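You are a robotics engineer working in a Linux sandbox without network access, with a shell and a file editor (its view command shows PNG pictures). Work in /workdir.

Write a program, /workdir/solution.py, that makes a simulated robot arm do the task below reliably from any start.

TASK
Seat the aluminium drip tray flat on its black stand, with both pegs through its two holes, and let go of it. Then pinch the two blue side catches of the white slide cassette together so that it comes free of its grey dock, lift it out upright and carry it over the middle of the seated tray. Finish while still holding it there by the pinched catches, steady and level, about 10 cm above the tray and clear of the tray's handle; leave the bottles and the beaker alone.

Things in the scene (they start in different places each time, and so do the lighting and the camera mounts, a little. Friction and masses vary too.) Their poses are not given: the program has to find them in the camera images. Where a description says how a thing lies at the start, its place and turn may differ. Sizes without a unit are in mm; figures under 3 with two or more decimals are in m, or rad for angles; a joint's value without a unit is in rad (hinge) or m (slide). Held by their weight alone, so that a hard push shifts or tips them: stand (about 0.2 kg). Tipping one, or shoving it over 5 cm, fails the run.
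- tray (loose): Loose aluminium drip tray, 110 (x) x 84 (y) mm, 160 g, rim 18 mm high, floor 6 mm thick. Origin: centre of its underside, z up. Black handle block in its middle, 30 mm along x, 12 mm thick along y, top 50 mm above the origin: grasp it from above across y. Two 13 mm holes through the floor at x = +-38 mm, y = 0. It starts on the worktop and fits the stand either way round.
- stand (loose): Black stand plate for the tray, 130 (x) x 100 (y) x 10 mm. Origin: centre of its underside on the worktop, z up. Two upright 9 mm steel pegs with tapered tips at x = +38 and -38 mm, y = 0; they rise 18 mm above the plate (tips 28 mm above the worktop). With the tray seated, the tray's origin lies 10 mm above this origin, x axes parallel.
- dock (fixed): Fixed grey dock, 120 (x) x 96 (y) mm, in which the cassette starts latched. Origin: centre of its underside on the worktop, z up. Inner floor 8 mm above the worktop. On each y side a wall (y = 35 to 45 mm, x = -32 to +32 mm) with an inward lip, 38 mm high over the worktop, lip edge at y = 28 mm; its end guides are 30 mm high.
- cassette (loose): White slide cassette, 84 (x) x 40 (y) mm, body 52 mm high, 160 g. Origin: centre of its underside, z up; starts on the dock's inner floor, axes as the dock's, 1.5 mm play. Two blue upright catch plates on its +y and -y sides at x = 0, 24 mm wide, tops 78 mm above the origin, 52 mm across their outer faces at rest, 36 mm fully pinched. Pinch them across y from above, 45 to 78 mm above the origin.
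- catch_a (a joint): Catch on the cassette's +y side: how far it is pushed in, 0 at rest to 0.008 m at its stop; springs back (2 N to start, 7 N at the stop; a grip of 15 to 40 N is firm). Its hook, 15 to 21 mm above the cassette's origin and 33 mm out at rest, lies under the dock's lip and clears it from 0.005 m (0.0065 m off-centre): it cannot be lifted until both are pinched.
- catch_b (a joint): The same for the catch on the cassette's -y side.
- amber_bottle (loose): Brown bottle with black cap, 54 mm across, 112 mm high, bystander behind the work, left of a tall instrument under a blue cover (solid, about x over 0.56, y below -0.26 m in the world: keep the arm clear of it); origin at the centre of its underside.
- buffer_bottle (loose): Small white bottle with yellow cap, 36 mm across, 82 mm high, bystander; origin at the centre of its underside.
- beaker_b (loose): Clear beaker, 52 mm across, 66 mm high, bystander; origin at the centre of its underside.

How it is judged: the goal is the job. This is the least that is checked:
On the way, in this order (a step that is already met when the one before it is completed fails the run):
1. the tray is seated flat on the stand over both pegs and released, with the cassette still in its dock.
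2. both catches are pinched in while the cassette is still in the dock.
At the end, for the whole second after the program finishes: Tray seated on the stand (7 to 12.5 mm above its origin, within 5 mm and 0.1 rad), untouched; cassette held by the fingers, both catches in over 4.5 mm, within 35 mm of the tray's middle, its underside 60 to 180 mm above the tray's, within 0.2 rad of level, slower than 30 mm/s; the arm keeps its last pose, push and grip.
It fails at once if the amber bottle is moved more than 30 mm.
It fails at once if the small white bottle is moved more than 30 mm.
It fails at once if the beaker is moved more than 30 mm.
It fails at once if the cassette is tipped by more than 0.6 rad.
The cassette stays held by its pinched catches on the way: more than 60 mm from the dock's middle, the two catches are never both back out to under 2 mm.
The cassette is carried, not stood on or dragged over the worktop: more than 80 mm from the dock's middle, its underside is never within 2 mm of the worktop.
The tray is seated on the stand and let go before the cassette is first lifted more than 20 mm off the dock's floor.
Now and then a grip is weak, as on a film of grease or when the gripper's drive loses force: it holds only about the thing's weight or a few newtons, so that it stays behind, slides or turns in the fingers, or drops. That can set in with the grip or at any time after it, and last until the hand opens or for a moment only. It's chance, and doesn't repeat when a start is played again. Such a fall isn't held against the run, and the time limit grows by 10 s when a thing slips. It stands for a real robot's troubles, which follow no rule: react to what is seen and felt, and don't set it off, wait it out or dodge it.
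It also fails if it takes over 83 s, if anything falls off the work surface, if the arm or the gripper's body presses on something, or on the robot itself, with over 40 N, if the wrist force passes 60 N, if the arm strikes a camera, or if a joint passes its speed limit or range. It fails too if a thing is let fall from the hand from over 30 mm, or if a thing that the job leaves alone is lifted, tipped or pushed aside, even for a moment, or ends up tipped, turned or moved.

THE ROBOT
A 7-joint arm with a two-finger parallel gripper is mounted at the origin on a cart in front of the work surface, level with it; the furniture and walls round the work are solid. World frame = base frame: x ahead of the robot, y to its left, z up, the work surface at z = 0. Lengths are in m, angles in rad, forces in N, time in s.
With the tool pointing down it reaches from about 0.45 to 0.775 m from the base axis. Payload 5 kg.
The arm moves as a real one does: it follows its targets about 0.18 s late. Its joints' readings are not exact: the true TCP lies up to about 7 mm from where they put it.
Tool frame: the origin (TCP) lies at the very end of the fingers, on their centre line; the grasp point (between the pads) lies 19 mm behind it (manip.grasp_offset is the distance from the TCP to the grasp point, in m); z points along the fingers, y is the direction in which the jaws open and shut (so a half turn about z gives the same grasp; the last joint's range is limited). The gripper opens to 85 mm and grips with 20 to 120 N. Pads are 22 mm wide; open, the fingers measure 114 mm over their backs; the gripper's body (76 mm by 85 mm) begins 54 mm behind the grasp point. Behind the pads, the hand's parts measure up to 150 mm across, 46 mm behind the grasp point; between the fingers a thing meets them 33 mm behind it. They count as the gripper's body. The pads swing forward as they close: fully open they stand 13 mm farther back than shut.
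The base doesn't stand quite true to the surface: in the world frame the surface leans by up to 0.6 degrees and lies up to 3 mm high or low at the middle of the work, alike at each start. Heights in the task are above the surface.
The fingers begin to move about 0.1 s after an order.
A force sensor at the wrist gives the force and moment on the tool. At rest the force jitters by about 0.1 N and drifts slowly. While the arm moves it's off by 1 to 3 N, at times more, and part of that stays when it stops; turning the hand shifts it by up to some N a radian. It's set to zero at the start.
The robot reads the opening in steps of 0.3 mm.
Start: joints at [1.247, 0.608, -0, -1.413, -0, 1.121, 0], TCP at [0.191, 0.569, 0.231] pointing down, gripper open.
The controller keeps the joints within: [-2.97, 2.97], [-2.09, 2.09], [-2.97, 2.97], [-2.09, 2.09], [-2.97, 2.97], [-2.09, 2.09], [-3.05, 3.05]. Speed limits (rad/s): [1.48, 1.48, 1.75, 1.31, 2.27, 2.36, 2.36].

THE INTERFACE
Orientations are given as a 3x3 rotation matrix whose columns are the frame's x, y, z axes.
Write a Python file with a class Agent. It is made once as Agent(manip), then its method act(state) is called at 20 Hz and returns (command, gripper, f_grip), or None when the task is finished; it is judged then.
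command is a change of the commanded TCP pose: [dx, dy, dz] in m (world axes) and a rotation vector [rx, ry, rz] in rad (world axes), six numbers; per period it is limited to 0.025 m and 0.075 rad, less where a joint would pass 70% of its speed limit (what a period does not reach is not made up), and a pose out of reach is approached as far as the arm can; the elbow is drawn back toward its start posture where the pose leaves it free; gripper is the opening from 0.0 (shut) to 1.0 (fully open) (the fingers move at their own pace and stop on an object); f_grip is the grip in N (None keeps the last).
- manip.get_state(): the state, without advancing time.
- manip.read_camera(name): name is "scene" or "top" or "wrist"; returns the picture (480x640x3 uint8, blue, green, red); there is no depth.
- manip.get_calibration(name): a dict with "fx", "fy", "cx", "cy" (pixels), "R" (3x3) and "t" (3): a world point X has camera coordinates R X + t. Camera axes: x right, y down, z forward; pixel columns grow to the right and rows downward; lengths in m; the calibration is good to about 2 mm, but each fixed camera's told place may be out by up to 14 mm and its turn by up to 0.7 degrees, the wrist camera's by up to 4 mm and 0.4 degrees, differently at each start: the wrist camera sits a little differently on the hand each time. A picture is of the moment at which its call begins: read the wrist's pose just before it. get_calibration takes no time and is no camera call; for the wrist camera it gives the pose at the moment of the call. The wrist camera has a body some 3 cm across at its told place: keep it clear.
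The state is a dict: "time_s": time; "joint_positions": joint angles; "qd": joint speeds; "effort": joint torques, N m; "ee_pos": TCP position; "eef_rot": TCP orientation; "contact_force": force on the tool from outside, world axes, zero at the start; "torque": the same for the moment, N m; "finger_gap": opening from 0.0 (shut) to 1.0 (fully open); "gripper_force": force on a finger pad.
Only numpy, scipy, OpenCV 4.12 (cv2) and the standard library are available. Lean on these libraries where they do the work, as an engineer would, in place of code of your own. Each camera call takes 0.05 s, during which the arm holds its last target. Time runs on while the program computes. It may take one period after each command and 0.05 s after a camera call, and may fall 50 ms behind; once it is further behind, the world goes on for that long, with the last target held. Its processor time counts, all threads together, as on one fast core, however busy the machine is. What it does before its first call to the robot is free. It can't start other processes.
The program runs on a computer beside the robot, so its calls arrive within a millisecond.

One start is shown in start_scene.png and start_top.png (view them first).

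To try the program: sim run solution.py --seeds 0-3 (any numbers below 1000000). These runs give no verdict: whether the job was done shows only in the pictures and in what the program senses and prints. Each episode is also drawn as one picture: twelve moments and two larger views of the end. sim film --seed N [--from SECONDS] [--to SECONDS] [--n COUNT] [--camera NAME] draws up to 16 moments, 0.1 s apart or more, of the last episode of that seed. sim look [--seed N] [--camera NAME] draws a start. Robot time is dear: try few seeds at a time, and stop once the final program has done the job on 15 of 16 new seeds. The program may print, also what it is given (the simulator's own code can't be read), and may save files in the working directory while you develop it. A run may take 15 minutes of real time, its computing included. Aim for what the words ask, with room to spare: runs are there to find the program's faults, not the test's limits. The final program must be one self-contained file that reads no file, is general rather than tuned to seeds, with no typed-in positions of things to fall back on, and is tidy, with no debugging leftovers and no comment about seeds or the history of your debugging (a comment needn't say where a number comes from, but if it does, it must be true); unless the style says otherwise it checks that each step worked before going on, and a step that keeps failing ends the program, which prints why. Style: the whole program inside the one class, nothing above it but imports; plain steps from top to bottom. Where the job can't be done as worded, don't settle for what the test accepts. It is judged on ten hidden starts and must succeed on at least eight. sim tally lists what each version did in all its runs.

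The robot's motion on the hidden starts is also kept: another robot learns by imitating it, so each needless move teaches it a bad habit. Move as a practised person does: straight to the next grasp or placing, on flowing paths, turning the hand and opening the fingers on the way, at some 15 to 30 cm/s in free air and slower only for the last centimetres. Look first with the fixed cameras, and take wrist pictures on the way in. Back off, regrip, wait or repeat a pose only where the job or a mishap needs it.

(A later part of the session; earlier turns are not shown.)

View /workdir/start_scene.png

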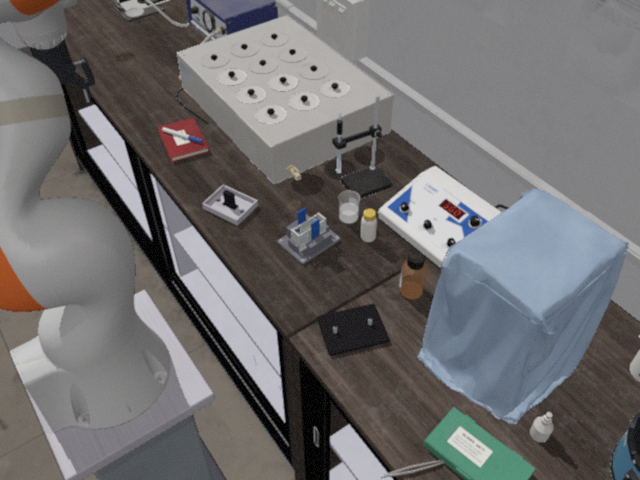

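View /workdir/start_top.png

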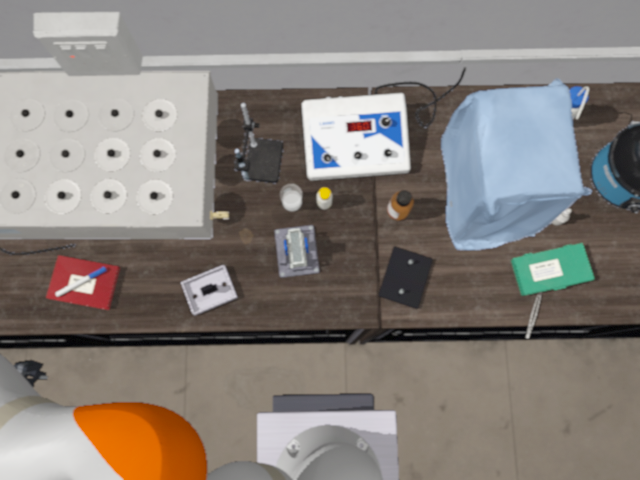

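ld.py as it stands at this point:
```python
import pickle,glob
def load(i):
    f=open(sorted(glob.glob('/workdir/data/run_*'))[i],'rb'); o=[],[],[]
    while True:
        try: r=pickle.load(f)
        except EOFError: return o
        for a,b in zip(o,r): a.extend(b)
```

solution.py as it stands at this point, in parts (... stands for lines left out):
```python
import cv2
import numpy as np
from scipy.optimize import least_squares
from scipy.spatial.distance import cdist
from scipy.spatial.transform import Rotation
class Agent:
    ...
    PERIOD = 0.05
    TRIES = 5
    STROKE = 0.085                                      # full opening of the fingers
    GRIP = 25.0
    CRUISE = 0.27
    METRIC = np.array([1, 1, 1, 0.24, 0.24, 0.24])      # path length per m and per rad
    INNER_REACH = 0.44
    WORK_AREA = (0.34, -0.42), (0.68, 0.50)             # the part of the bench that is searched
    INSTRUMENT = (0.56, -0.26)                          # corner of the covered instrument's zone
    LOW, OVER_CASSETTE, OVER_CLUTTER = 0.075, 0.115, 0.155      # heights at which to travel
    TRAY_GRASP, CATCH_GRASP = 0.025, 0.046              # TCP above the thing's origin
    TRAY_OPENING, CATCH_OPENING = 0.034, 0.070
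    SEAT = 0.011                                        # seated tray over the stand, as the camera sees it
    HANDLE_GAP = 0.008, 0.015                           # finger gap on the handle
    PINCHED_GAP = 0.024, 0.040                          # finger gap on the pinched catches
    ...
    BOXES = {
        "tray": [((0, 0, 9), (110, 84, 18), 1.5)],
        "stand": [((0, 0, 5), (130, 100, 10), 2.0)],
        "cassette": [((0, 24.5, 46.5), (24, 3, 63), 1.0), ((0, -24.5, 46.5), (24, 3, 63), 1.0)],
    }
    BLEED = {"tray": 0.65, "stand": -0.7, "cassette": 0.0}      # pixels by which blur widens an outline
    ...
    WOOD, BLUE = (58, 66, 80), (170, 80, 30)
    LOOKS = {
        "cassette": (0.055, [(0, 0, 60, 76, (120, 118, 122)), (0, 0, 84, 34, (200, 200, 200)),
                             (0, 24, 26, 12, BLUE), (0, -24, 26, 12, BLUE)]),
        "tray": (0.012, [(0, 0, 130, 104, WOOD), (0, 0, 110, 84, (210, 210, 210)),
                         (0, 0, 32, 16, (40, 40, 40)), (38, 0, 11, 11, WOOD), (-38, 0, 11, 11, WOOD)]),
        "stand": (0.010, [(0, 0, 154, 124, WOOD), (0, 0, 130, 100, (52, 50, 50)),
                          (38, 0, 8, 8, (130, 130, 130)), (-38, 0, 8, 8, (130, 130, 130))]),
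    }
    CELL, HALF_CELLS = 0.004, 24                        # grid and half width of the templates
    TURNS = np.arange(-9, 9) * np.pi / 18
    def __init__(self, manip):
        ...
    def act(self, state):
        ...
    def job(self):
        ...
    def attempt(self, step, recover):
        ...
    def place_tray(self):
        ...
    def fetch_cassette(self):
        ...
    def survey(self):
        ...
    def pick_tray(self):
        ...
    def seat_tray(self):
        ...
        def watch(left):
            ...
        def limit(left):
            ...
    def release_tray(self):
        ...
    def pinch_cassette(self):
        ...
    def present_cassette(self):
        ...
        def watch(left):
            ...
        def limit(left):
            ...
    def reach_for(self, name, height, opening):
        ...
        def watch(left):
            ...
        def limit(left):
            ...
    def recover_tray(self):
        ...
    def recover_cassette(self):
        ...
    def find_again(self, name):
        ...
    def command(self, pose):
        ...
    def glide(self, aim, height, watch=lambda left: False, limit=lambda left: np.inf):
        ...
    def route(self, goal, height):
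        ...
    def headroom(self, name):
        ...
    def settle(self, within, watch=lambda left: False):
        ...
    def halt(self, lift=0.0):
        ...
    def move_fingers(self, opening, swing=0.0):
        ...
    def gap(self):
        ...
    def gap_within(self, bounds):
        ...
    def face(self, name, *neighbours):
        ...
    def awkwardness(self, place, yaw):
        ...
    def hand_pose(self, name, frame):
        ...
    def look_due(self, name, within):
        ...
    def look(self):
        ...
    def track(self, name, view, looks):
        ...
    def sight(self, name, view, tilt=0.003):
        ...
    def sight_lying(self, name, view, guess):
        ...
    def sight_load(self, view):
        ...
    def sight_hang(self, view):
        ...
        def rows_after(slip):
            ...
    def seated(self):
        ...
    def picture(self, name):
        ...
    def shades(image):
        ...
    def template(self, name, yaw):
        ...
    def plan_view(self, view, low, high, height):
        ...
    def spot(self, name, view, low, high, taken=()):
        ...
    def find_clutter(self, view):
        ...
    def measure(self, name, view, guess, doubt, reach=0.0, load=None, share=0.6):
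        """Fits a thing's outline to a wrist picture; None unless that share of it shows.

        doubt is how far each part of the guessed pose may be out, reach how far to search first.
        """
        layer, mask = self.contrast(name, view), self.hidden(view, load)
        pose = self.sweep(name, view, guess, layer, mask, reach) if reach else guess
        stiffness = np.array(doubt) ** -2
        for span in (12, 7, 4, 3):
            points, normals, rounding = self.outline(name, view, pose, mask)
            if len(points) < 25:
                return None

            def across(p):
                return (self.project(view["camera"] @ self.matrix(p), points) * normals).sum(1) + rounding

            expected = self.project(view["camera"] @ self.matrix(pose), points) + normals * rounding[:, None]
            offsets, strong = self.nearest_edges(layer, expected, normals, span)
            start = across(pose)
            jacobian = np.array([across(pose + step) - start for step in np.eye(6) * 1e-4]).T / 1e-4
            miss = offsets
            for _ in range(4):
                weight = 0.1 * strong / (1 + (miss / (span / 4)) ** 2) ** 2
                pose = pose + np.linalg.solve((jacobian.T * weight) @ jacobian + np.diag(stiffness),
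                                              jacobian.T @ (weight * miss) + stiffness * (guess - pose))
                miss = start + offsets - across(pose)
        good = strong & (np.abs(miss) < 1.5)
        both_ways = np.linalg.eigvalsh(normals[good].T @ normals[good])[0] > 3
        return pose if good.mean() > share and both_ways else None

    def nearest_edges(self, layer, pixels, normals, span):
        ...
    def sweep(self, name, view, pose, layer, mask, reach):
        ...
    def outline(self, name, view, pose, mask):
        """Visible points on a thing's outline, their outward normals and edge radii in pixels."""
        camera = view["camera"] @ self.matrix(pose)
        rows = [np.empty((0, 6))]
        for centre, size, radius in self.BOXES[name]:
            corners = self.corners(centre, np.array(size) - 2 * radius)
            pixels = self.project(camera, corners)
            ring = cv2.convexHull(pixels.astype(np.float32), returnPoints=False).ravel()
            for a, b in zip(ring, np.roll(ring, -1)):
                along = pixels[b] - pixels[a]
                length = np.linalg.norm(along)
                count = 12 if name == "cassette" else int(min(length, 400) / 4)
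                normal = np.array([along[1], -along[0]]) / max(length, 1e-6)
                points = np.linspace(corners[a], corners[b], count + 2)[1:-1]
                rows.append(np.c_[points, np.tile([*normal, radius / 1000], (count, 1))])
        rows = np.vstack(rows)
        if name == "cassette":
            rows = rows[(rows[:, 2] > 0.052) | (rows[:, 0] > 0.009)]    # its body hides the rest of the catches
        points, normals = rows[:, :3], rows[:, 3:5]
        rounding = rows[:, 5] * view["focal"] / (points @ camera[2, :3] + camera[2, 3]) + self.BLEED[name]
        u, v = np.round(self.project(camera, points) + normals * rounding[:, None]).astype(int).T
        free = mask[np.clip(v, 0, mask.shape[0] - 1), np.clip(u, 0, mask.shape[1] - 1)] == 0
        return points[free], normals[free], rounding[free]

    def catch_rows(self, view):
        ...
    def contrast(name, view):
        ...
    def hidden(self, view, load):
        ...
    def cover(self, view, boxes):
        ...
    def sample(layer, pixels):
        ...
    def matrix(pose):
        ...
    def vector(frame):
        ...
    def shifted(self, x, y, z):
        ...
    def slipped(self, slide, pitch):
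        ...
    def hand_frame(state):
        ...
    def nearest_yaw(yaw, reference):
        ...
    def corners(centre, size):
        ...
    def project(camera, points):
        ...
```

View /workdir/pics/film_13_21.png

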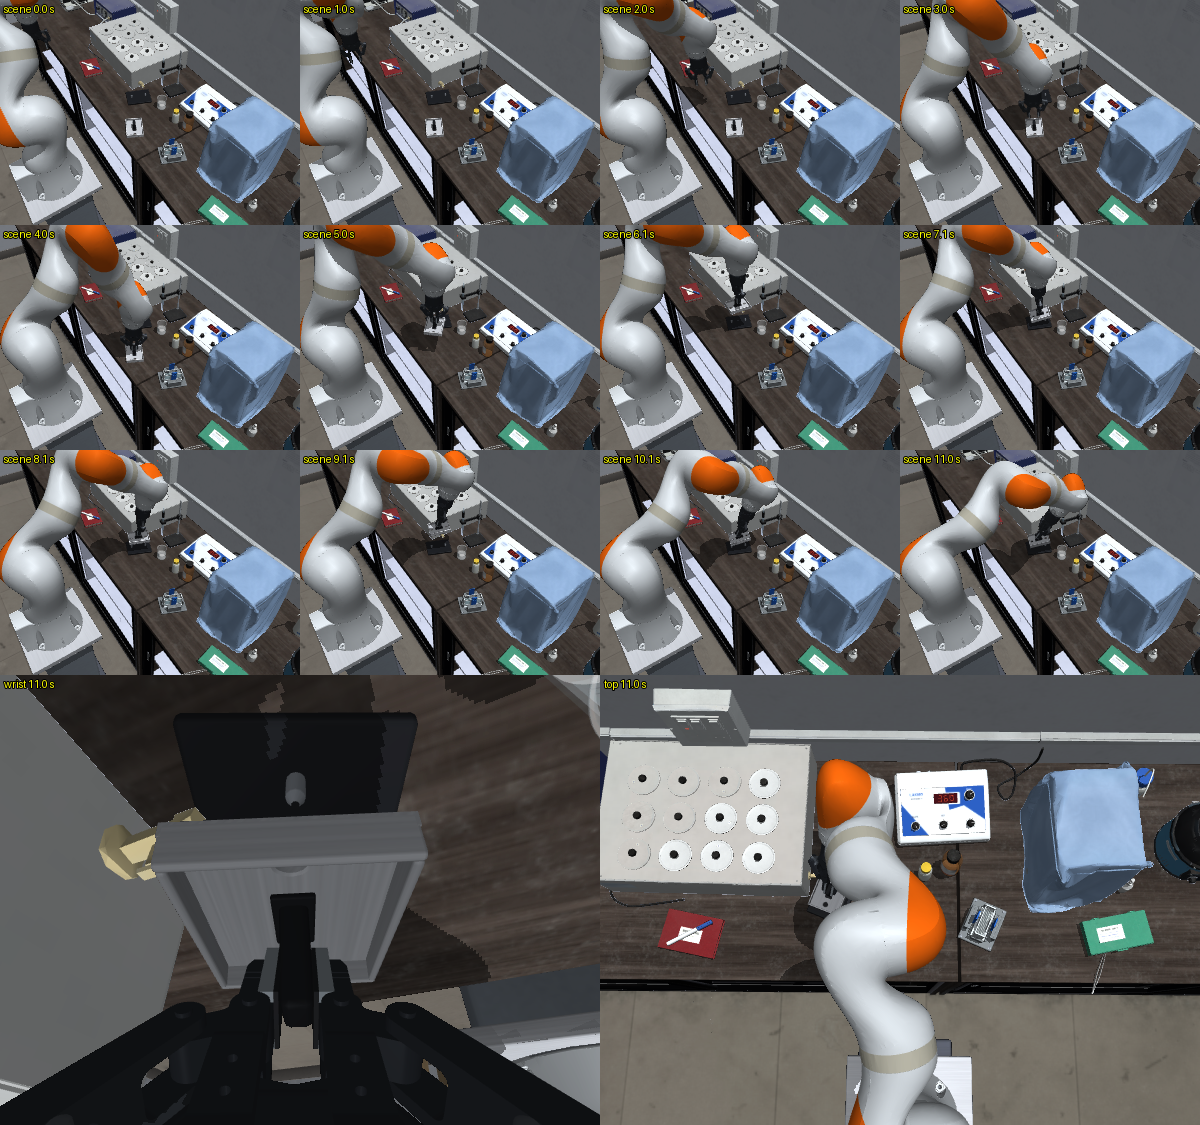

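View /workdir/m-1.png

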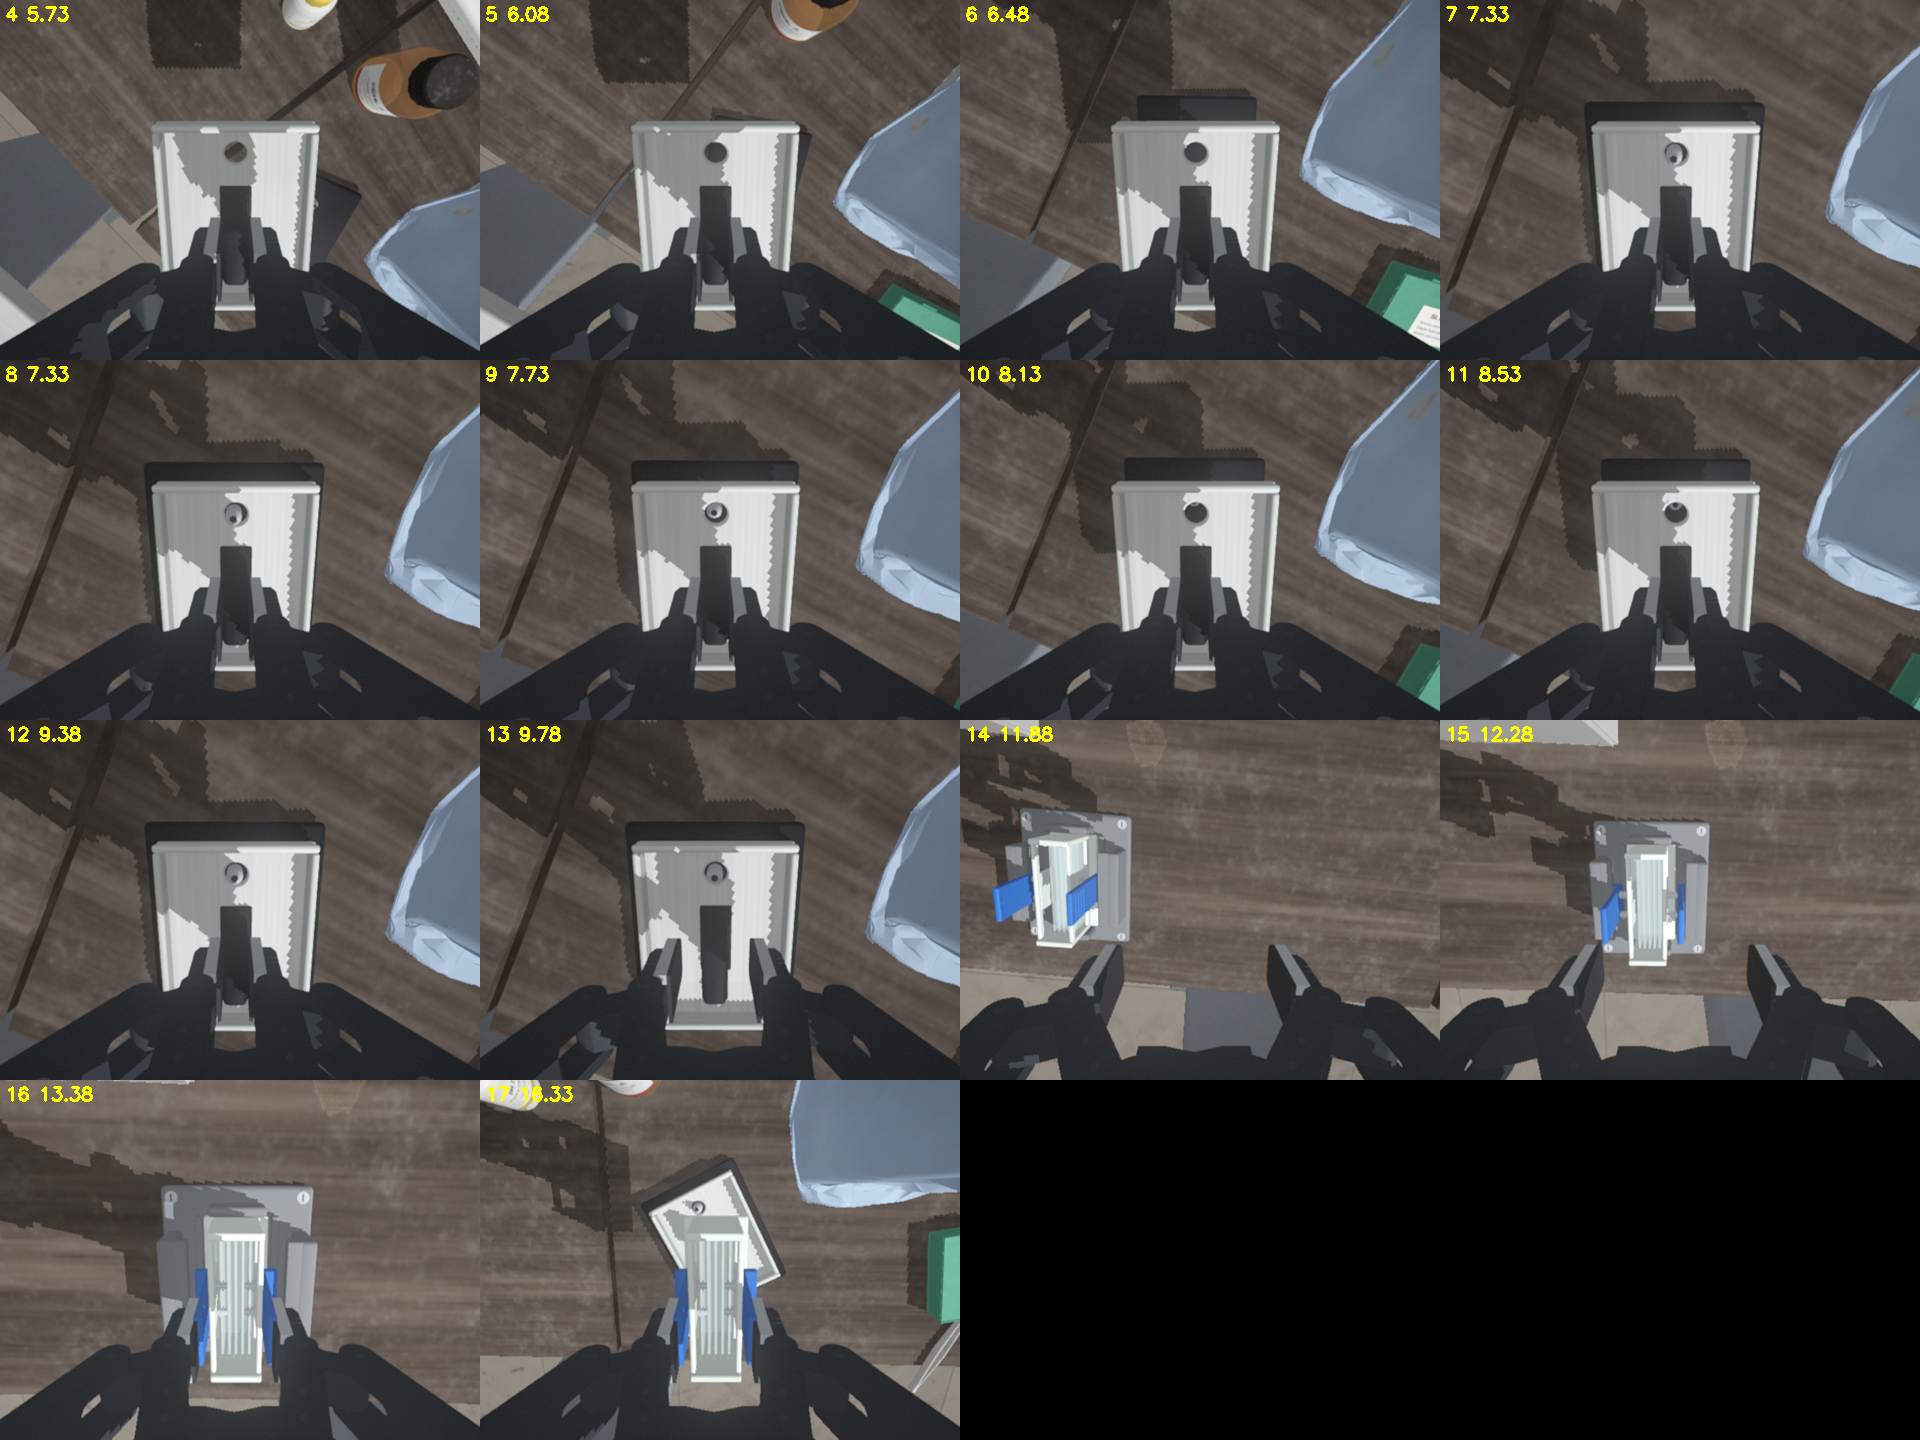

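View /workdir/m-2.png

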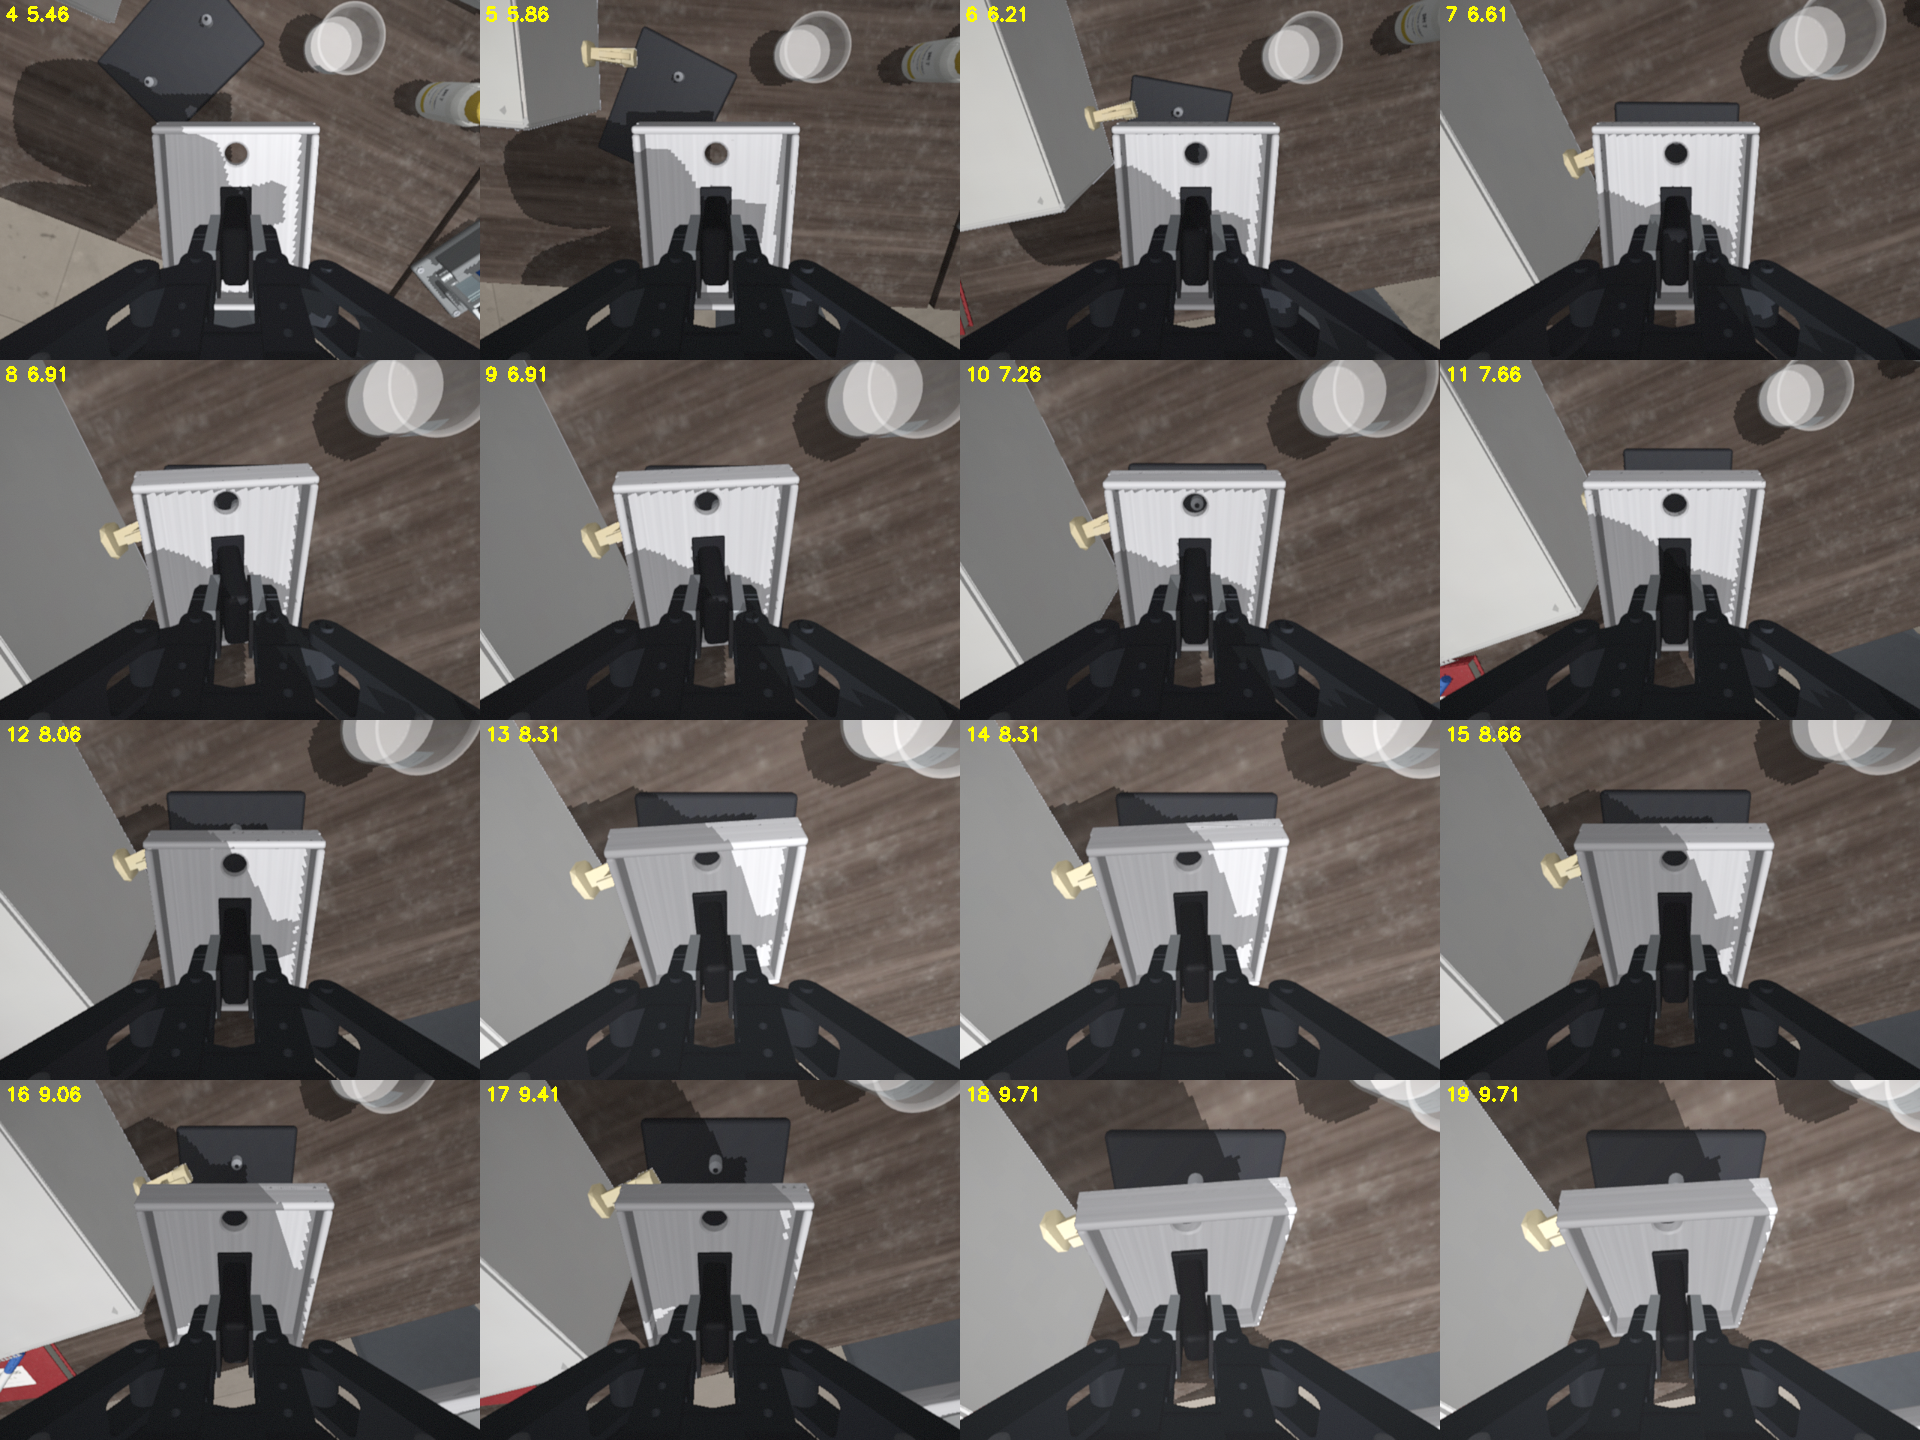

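```bash
cd /workdir; cat > t4.py <<'E'
import numpy as np,cv2
from ld import load
from solution import Agent
A=Agent(None)
log,pics,fits=load(-1); o=[]
for k in (6,11,12):
    v=pics[k]; im=v['image'][115:195,170:460]; c=A.contrast('stand',v)[115:195,170:460]
    o+= [np.clip(im*2.5,0,255).astype(np.uint8), cv2.cvtColor(np.clip(128+c*300,0,255).astype(np.uint8),cv2.COLOR_GRAY2BGR)]
cv2.imwrite('m.png',cv2.resize(np.vstack(o),None,fx=4,fy=4,interpolation=cv2.INTER_NEAREST))
log,pics,fits=load(-2)
cv2.imwrite('m2.png',np.hstack([cv2.resize(pics[k]['image'][20:260,100:300],None,fx=3,fy=3,interpolation=cv2.INTER_CUBIC) for k in (5,6,16)]))
E
python3 t4.py
```

View /workdir/m.png

View /workdir/m2.png

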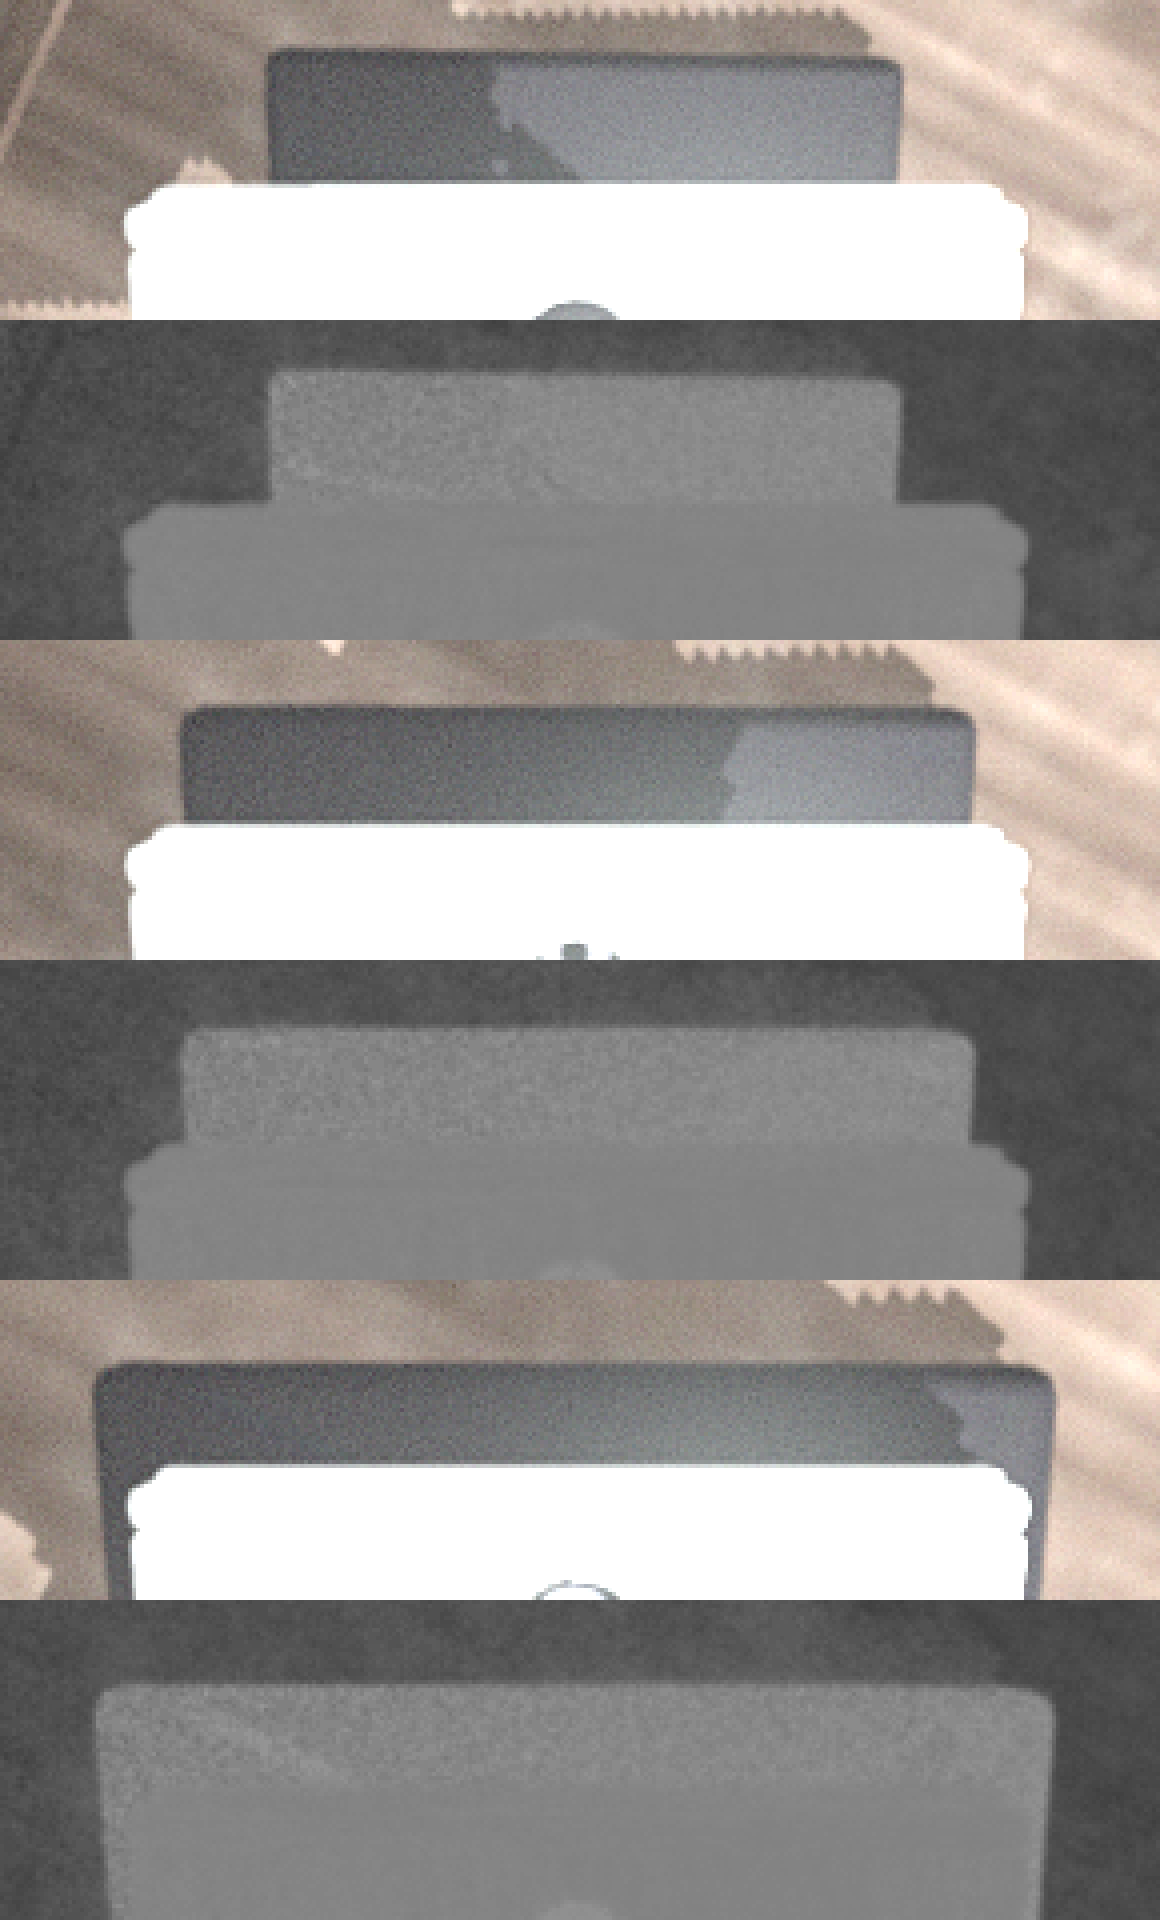

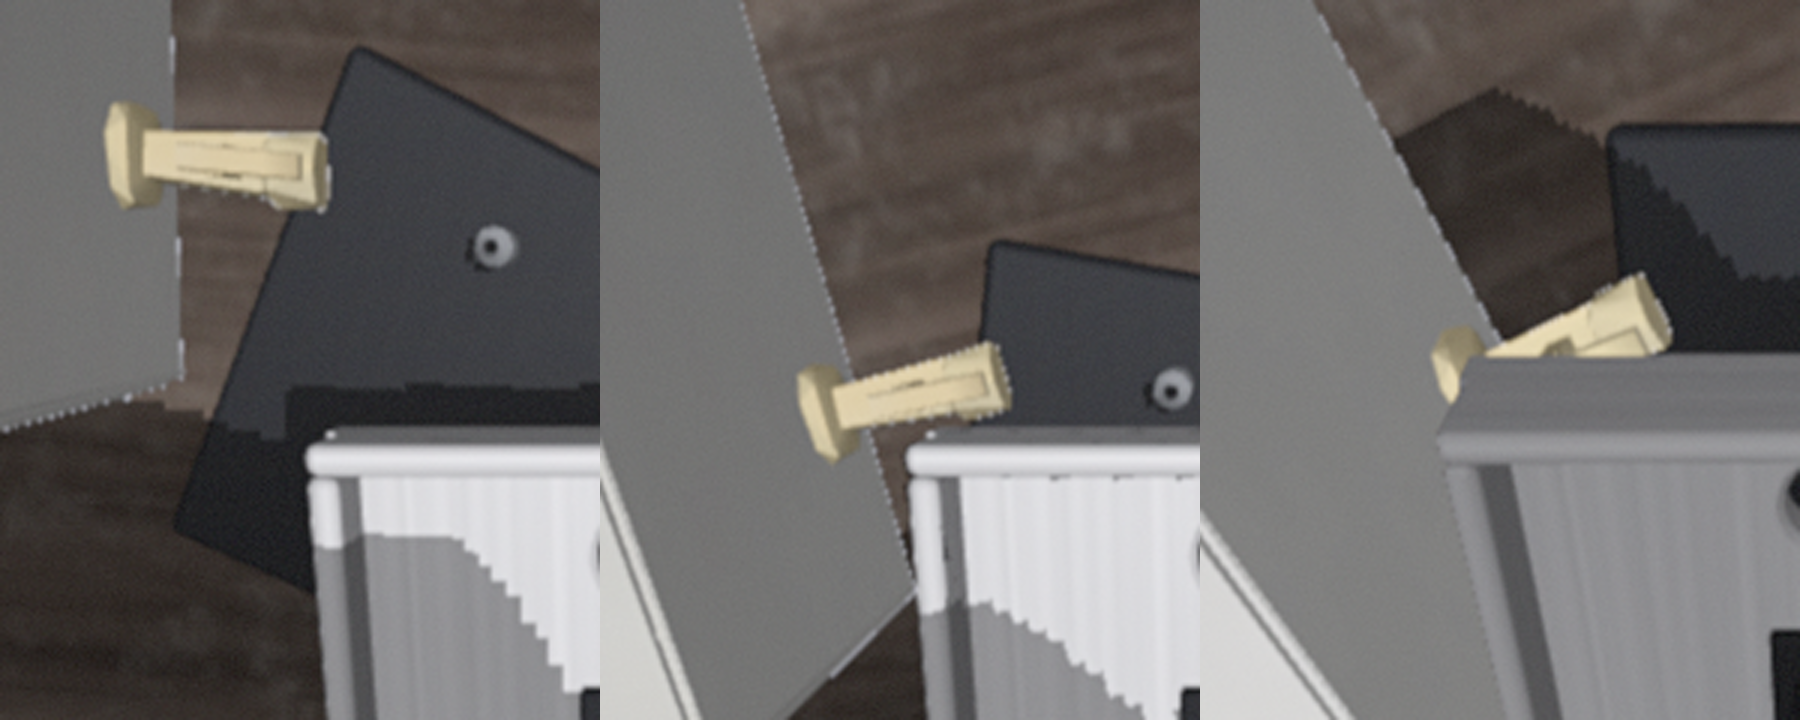

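```bash
cd /workdir; sed -i 's/weight = 0.1 \* strong/weight = strong/; s/int(min(length, 400) \/ 4)/int(min(length, 400) \/ 3)/' solution.py; cat > t5.py <<'E'
import numpy as np,cv2,glob
from ld import load
from solution import Agent
np.set_printoptions(precision=4,suppress=True,linewidth=200)
A=Agent(None)
def conv(p):
    if isinstance(p,dict): return p
    st,c,im=p; K=np.array([[c["fx"], 0, c["cx"]], [0, c["fy"], c["cy"]], [0, 0, 1]])
    return dict(image=im,camera=K@np.c_[c['R'],c['t']],focal=c['fx'],hand=A.hand_frame(st),gap=st['finger_gap']*.085)
for bl in (-0.4,):
  A.BLEED['stand']=bl
  for i in (-7,-6,-5,-4,-3,-1):
    log,pics,fits=load(i); pics=[conv(p) for p in pics]
    zc=[l[0]['ee_pos'][2] for l in log if 'halt' in l[3]][0]
    ks=[f[0] for f in fits if f[1]=='stand']; tr=[f for f in fits if f[1]=='tray' and f[0]==ks[0]][0][-1]
    A.load=np.linalg.inv(pics[ks[0]]['hand'])@A.matrix(tr); A.target=A.vector(pics[ks[-1]]['hand']); A.sighted=set(); A.pose={'stand':[f for f in fits if f[1]=='stand'][0][2]}
    print('run',i)
    for k in ks+[ks[-1]+1]:
        a=A.sight_load(pics[k]); b=A.sight('stand',pics[k])
        print('  z %.3f'%pics[k]['hand'][2,3],a,b,A.pose['stand'],A.vector(A.load),'seat %.1f'%(1000*(zc+A.load[2,3]-A.pose['stand'][2])))
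log,pics,fits=load(-2)
for nm,a,b in (('tip far',(325,135),(995,345)),('tip near',(325,208),(1010,410)),('flange',(120,150),(818,412))):
    X=cv2.triangulatePoints(pics[5]['camera'],pics[6]['camera'],np.array([100+a[0]/3,20+a[1]/3]),np.array([100+(b[0]-600)/3,20+b[1]/3])).ravel(); X=X/X[3]
    print(nm,X,np.linalg.inv(A.matrix([0.5682,0.2105,0.0029,-0.3923,0,0]))@X)
E
python3 t5.py; sim look --seed 21 --camera scene
```

```text
run -7
  z 0.099 True True [ 0.5531  0.1698  0.0002 -0.4519 -0.0004 -0.0001] [ 0.0002 -0.0006 -0.026  -0.0018 -0.0073  0.0008] seat 11.9
  z 0.099 True True [ 0.551   0.1686  0.0004 -0.4509 -0.0008 -0.0002] [ 0.0002 -0.0006 -0.0262 -0.0038 -0.0046  0.0008] seat 11.6
  z 0.080 True True [ 0.5501  0.1676  0.0005 -0.4526 -0.0009 -0.0002] [ 0.0002 -0.0006 -0.026  -0.0027 -0.0042  0.0007] seat 11.7
  z 0.038 True True [ 0.5501  0.1668  0.0008 -0.4527 -0.0009 -0.0002] [ 0.0003 -0.0006 -0.0257 -0.0022 -0.0021  0.0006] seat 11.6
run -6
  z 0.180 False True [ 0.5347 -0.2167  0.0024 -0.0949 -0.0004  0.0013] [ 0.0006  0.0028 -0.0258  0.0007  0.0024  0.    ] seat 14.0
  z 0.181 False True [ 0.5358 -0.2157  0.0035 -0.0949 -0.0006  0.0011] [ 0.0006  0.0028 -0.0258  0.0007  0.0024  0.    ] seat 12.8
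  z 0.163 False True [ 0.5367 -0.2155  0.0052 -0.0932 -0.0007  0.0011] [ 0.0006  0.0028 -0.0258  0.0007  0.0024  0.    ] seat 11.2
  z 0.093 False True [ 0.5368 -0.2165  0.0053 -0.0928 -0.0007  0.0011] [ 0.0006  0.0028 -0.0258  0.0007  0.0024  0.    ] seat 11.0
  z 0.042 False True [ 0.5365 -0.2172  0.005  -0.0949 -0.0012  0.0012] [ 0.0006  0.0028 -0.0258  0.0007  0.0024  0.    ] seat 11.4
run -5
  z 0.180 True True [ 0.4597 -0.2997  0.0038 -0.3479  0.0002  0.0027] [-0.0002  0.0001 -0.0264 -0.002   0.0015  0.0011] seat 14.1
  z 0.183 True True [ 0.4607 -0.2991  0.0048 -0.3473  0.0001  0.0026] [-0.0002  0.0001 -0.0264 -0.002   0.0018  0.002 ] seat 13.2
  z 0.174 True True [ 0.4616 -0.2989  0.0066 -0.3468 -0.      0.0026] [-0.0002  0.0001 -0.0265 -0.0024  0.0051  0.0029] seat 11.2
  z 0.106 True True [ 0.4615 -0.3     0.0071 -0.3463 -0.      0.0026] [-0.0002  0.0001 -0.0263 -0.0012  0.007   0.0034] seat 11.0
  z 0.044 True True [ 0.4609 -0.3009  0.0071 -0.3471 -0.0003  0.0027] [-0.0001 -0.0001 -0.026  -0.001   0.0045  0.0035] seat 11.2
run -4
  z 0.180 True True [ 0.4323  0.319   0.0006 -0.1728 -0.0001 -0.0001] [ 0.0005 -0.0011 -0.0262  0.0023 -0.0072  0.0001] seat 13.6
  z 0.180 True True [ 0.4323  0.3175 -0.     -0.1746 -0.0001 -0.0001] [ 0.0005 -0.0011 -0.0263  0.0018 -0.0067  0.0003] seat 14.1
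  z 0.142 True True [ 0.4329  0.3156  0.0021 -0.1742 -0.0002 -0.0001] [ 0.0005 -0.0011 -0.0262  0.0011 -0.0063  0.0002] seat 12.0
  z 0.084 True True [ 0.4334  0.3151  0.0023 -0.1752 -0.0002 -0.0001] [ 0.0005 -0.0011 -0.0261  0.0015 -0.0022  0.0002] seat 12.0
  z 0.040 True True [ 0.4337  0.3147  0.0024 -0.1748 -0.0002 -0.0001] [ 0.0004 -0.0012 -0.0259  0.0013  0.0021  0.0004] seat 12.1
run -3
  z 0.177 True True [ 0.508   0.1804  0.002  -0.5053 -0.0016  0.0031] [ 0.0001 -0.0021 -0.0265 -0.0012  0.0014 -0.0003] seat 12.0
  z 0.181 True True [ 0.5085  0.1807  0.002  -0.506  -0.0016  0.0031] [ 0.0001 -0.0021 -0.0265 -0.0007  0.0016 -0.0006] seat 11.9
  z 0.171 True True [ 0.5087  0.181   0.0031 -0.5036 -0.0017  0.003 ] [ 0.0001 -0.0021 -0.0265 -0.0007 -0.003  -0.0009] seat 10.8
  z 0.112 True True [ 0.5089  0.1809  0.0031 -0.5036 -0.0017  0.003 ] [ 0.0001 -0.0021 -0.0264 -0.001  -0.0016 -0.0012] seat 11.0
  z 0.040 True True [ 0.509   0.1804  0.0033 -0.5045 -0.0017  0.003 ] [ 0.0003 -0.0022 -0.0263 -0.0022 -0.0053 -0.0014] seat 10.9
run -1
  z 0.180 True True [ 0.4893 -0.244  -0.0006  0.4852  0.0002 -0.0001] [-0.0004 -0.     -0.0257  0.0002  0.0091  0.0003] seat 17.9
  z 0.179 True False [ 0.4893 -0.244  -0.0006  0.4852  0.0002 -0.0001] [-0.0003 -0.0001 -0.0256 -0.0002  0.0118  0.0004] seat 17.9
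  z 0.132 True True [ 0.49   -0.2408  0.0052  0.4837  0.     -0.0001] [-0.0003 -0.0001 -0.0257 -0.      0.0071 -0.0001] seat 12.1
  z 0.056 True True [ 0.49   -0.2415  0.006   0.482  -0.     -0.0001] [-0.0004 -0.0002 -0.0255 -0.0006  0.009  -0.0005] seat 11.5
  z 0.092 True True [ 0.49   -0.2413  0.006   0.4837 -0.     -0.0001] [-0.0004 -0.0002 -0.0256 -0.0005  0.0071 -0.0012] seat 11.4
  z 0.079 True True [ 0.4899 -0.2414  0.0061  0.4828 -0.     -0.0001] [-0.0004 -0.0002 -0.0256 -0.0005  0.0066 -0.0019] seat 11.3
  z 0.043 True True [ 0.49   -0.2418  0.0059  0.4831 -0.     -0.0001] [-0.0005 -0.0003 -0.0254 -0.0004  0.0109 -0.0023] seat 11.7
tip far [0.6231 0.2275 0.0574 1.    ] [0.0442 0.0367 0.0545 1.    ]
tip near [0.6091 0.2292 0.0524 1.    ] [0.0306 0.0329 0.0495 1.    ]
flange [0.6179 0.2691 0.057  1.    ] [0.0235 0.0731 0.0541 1.    ]
picture: /workdir/pics/look_49.png
```

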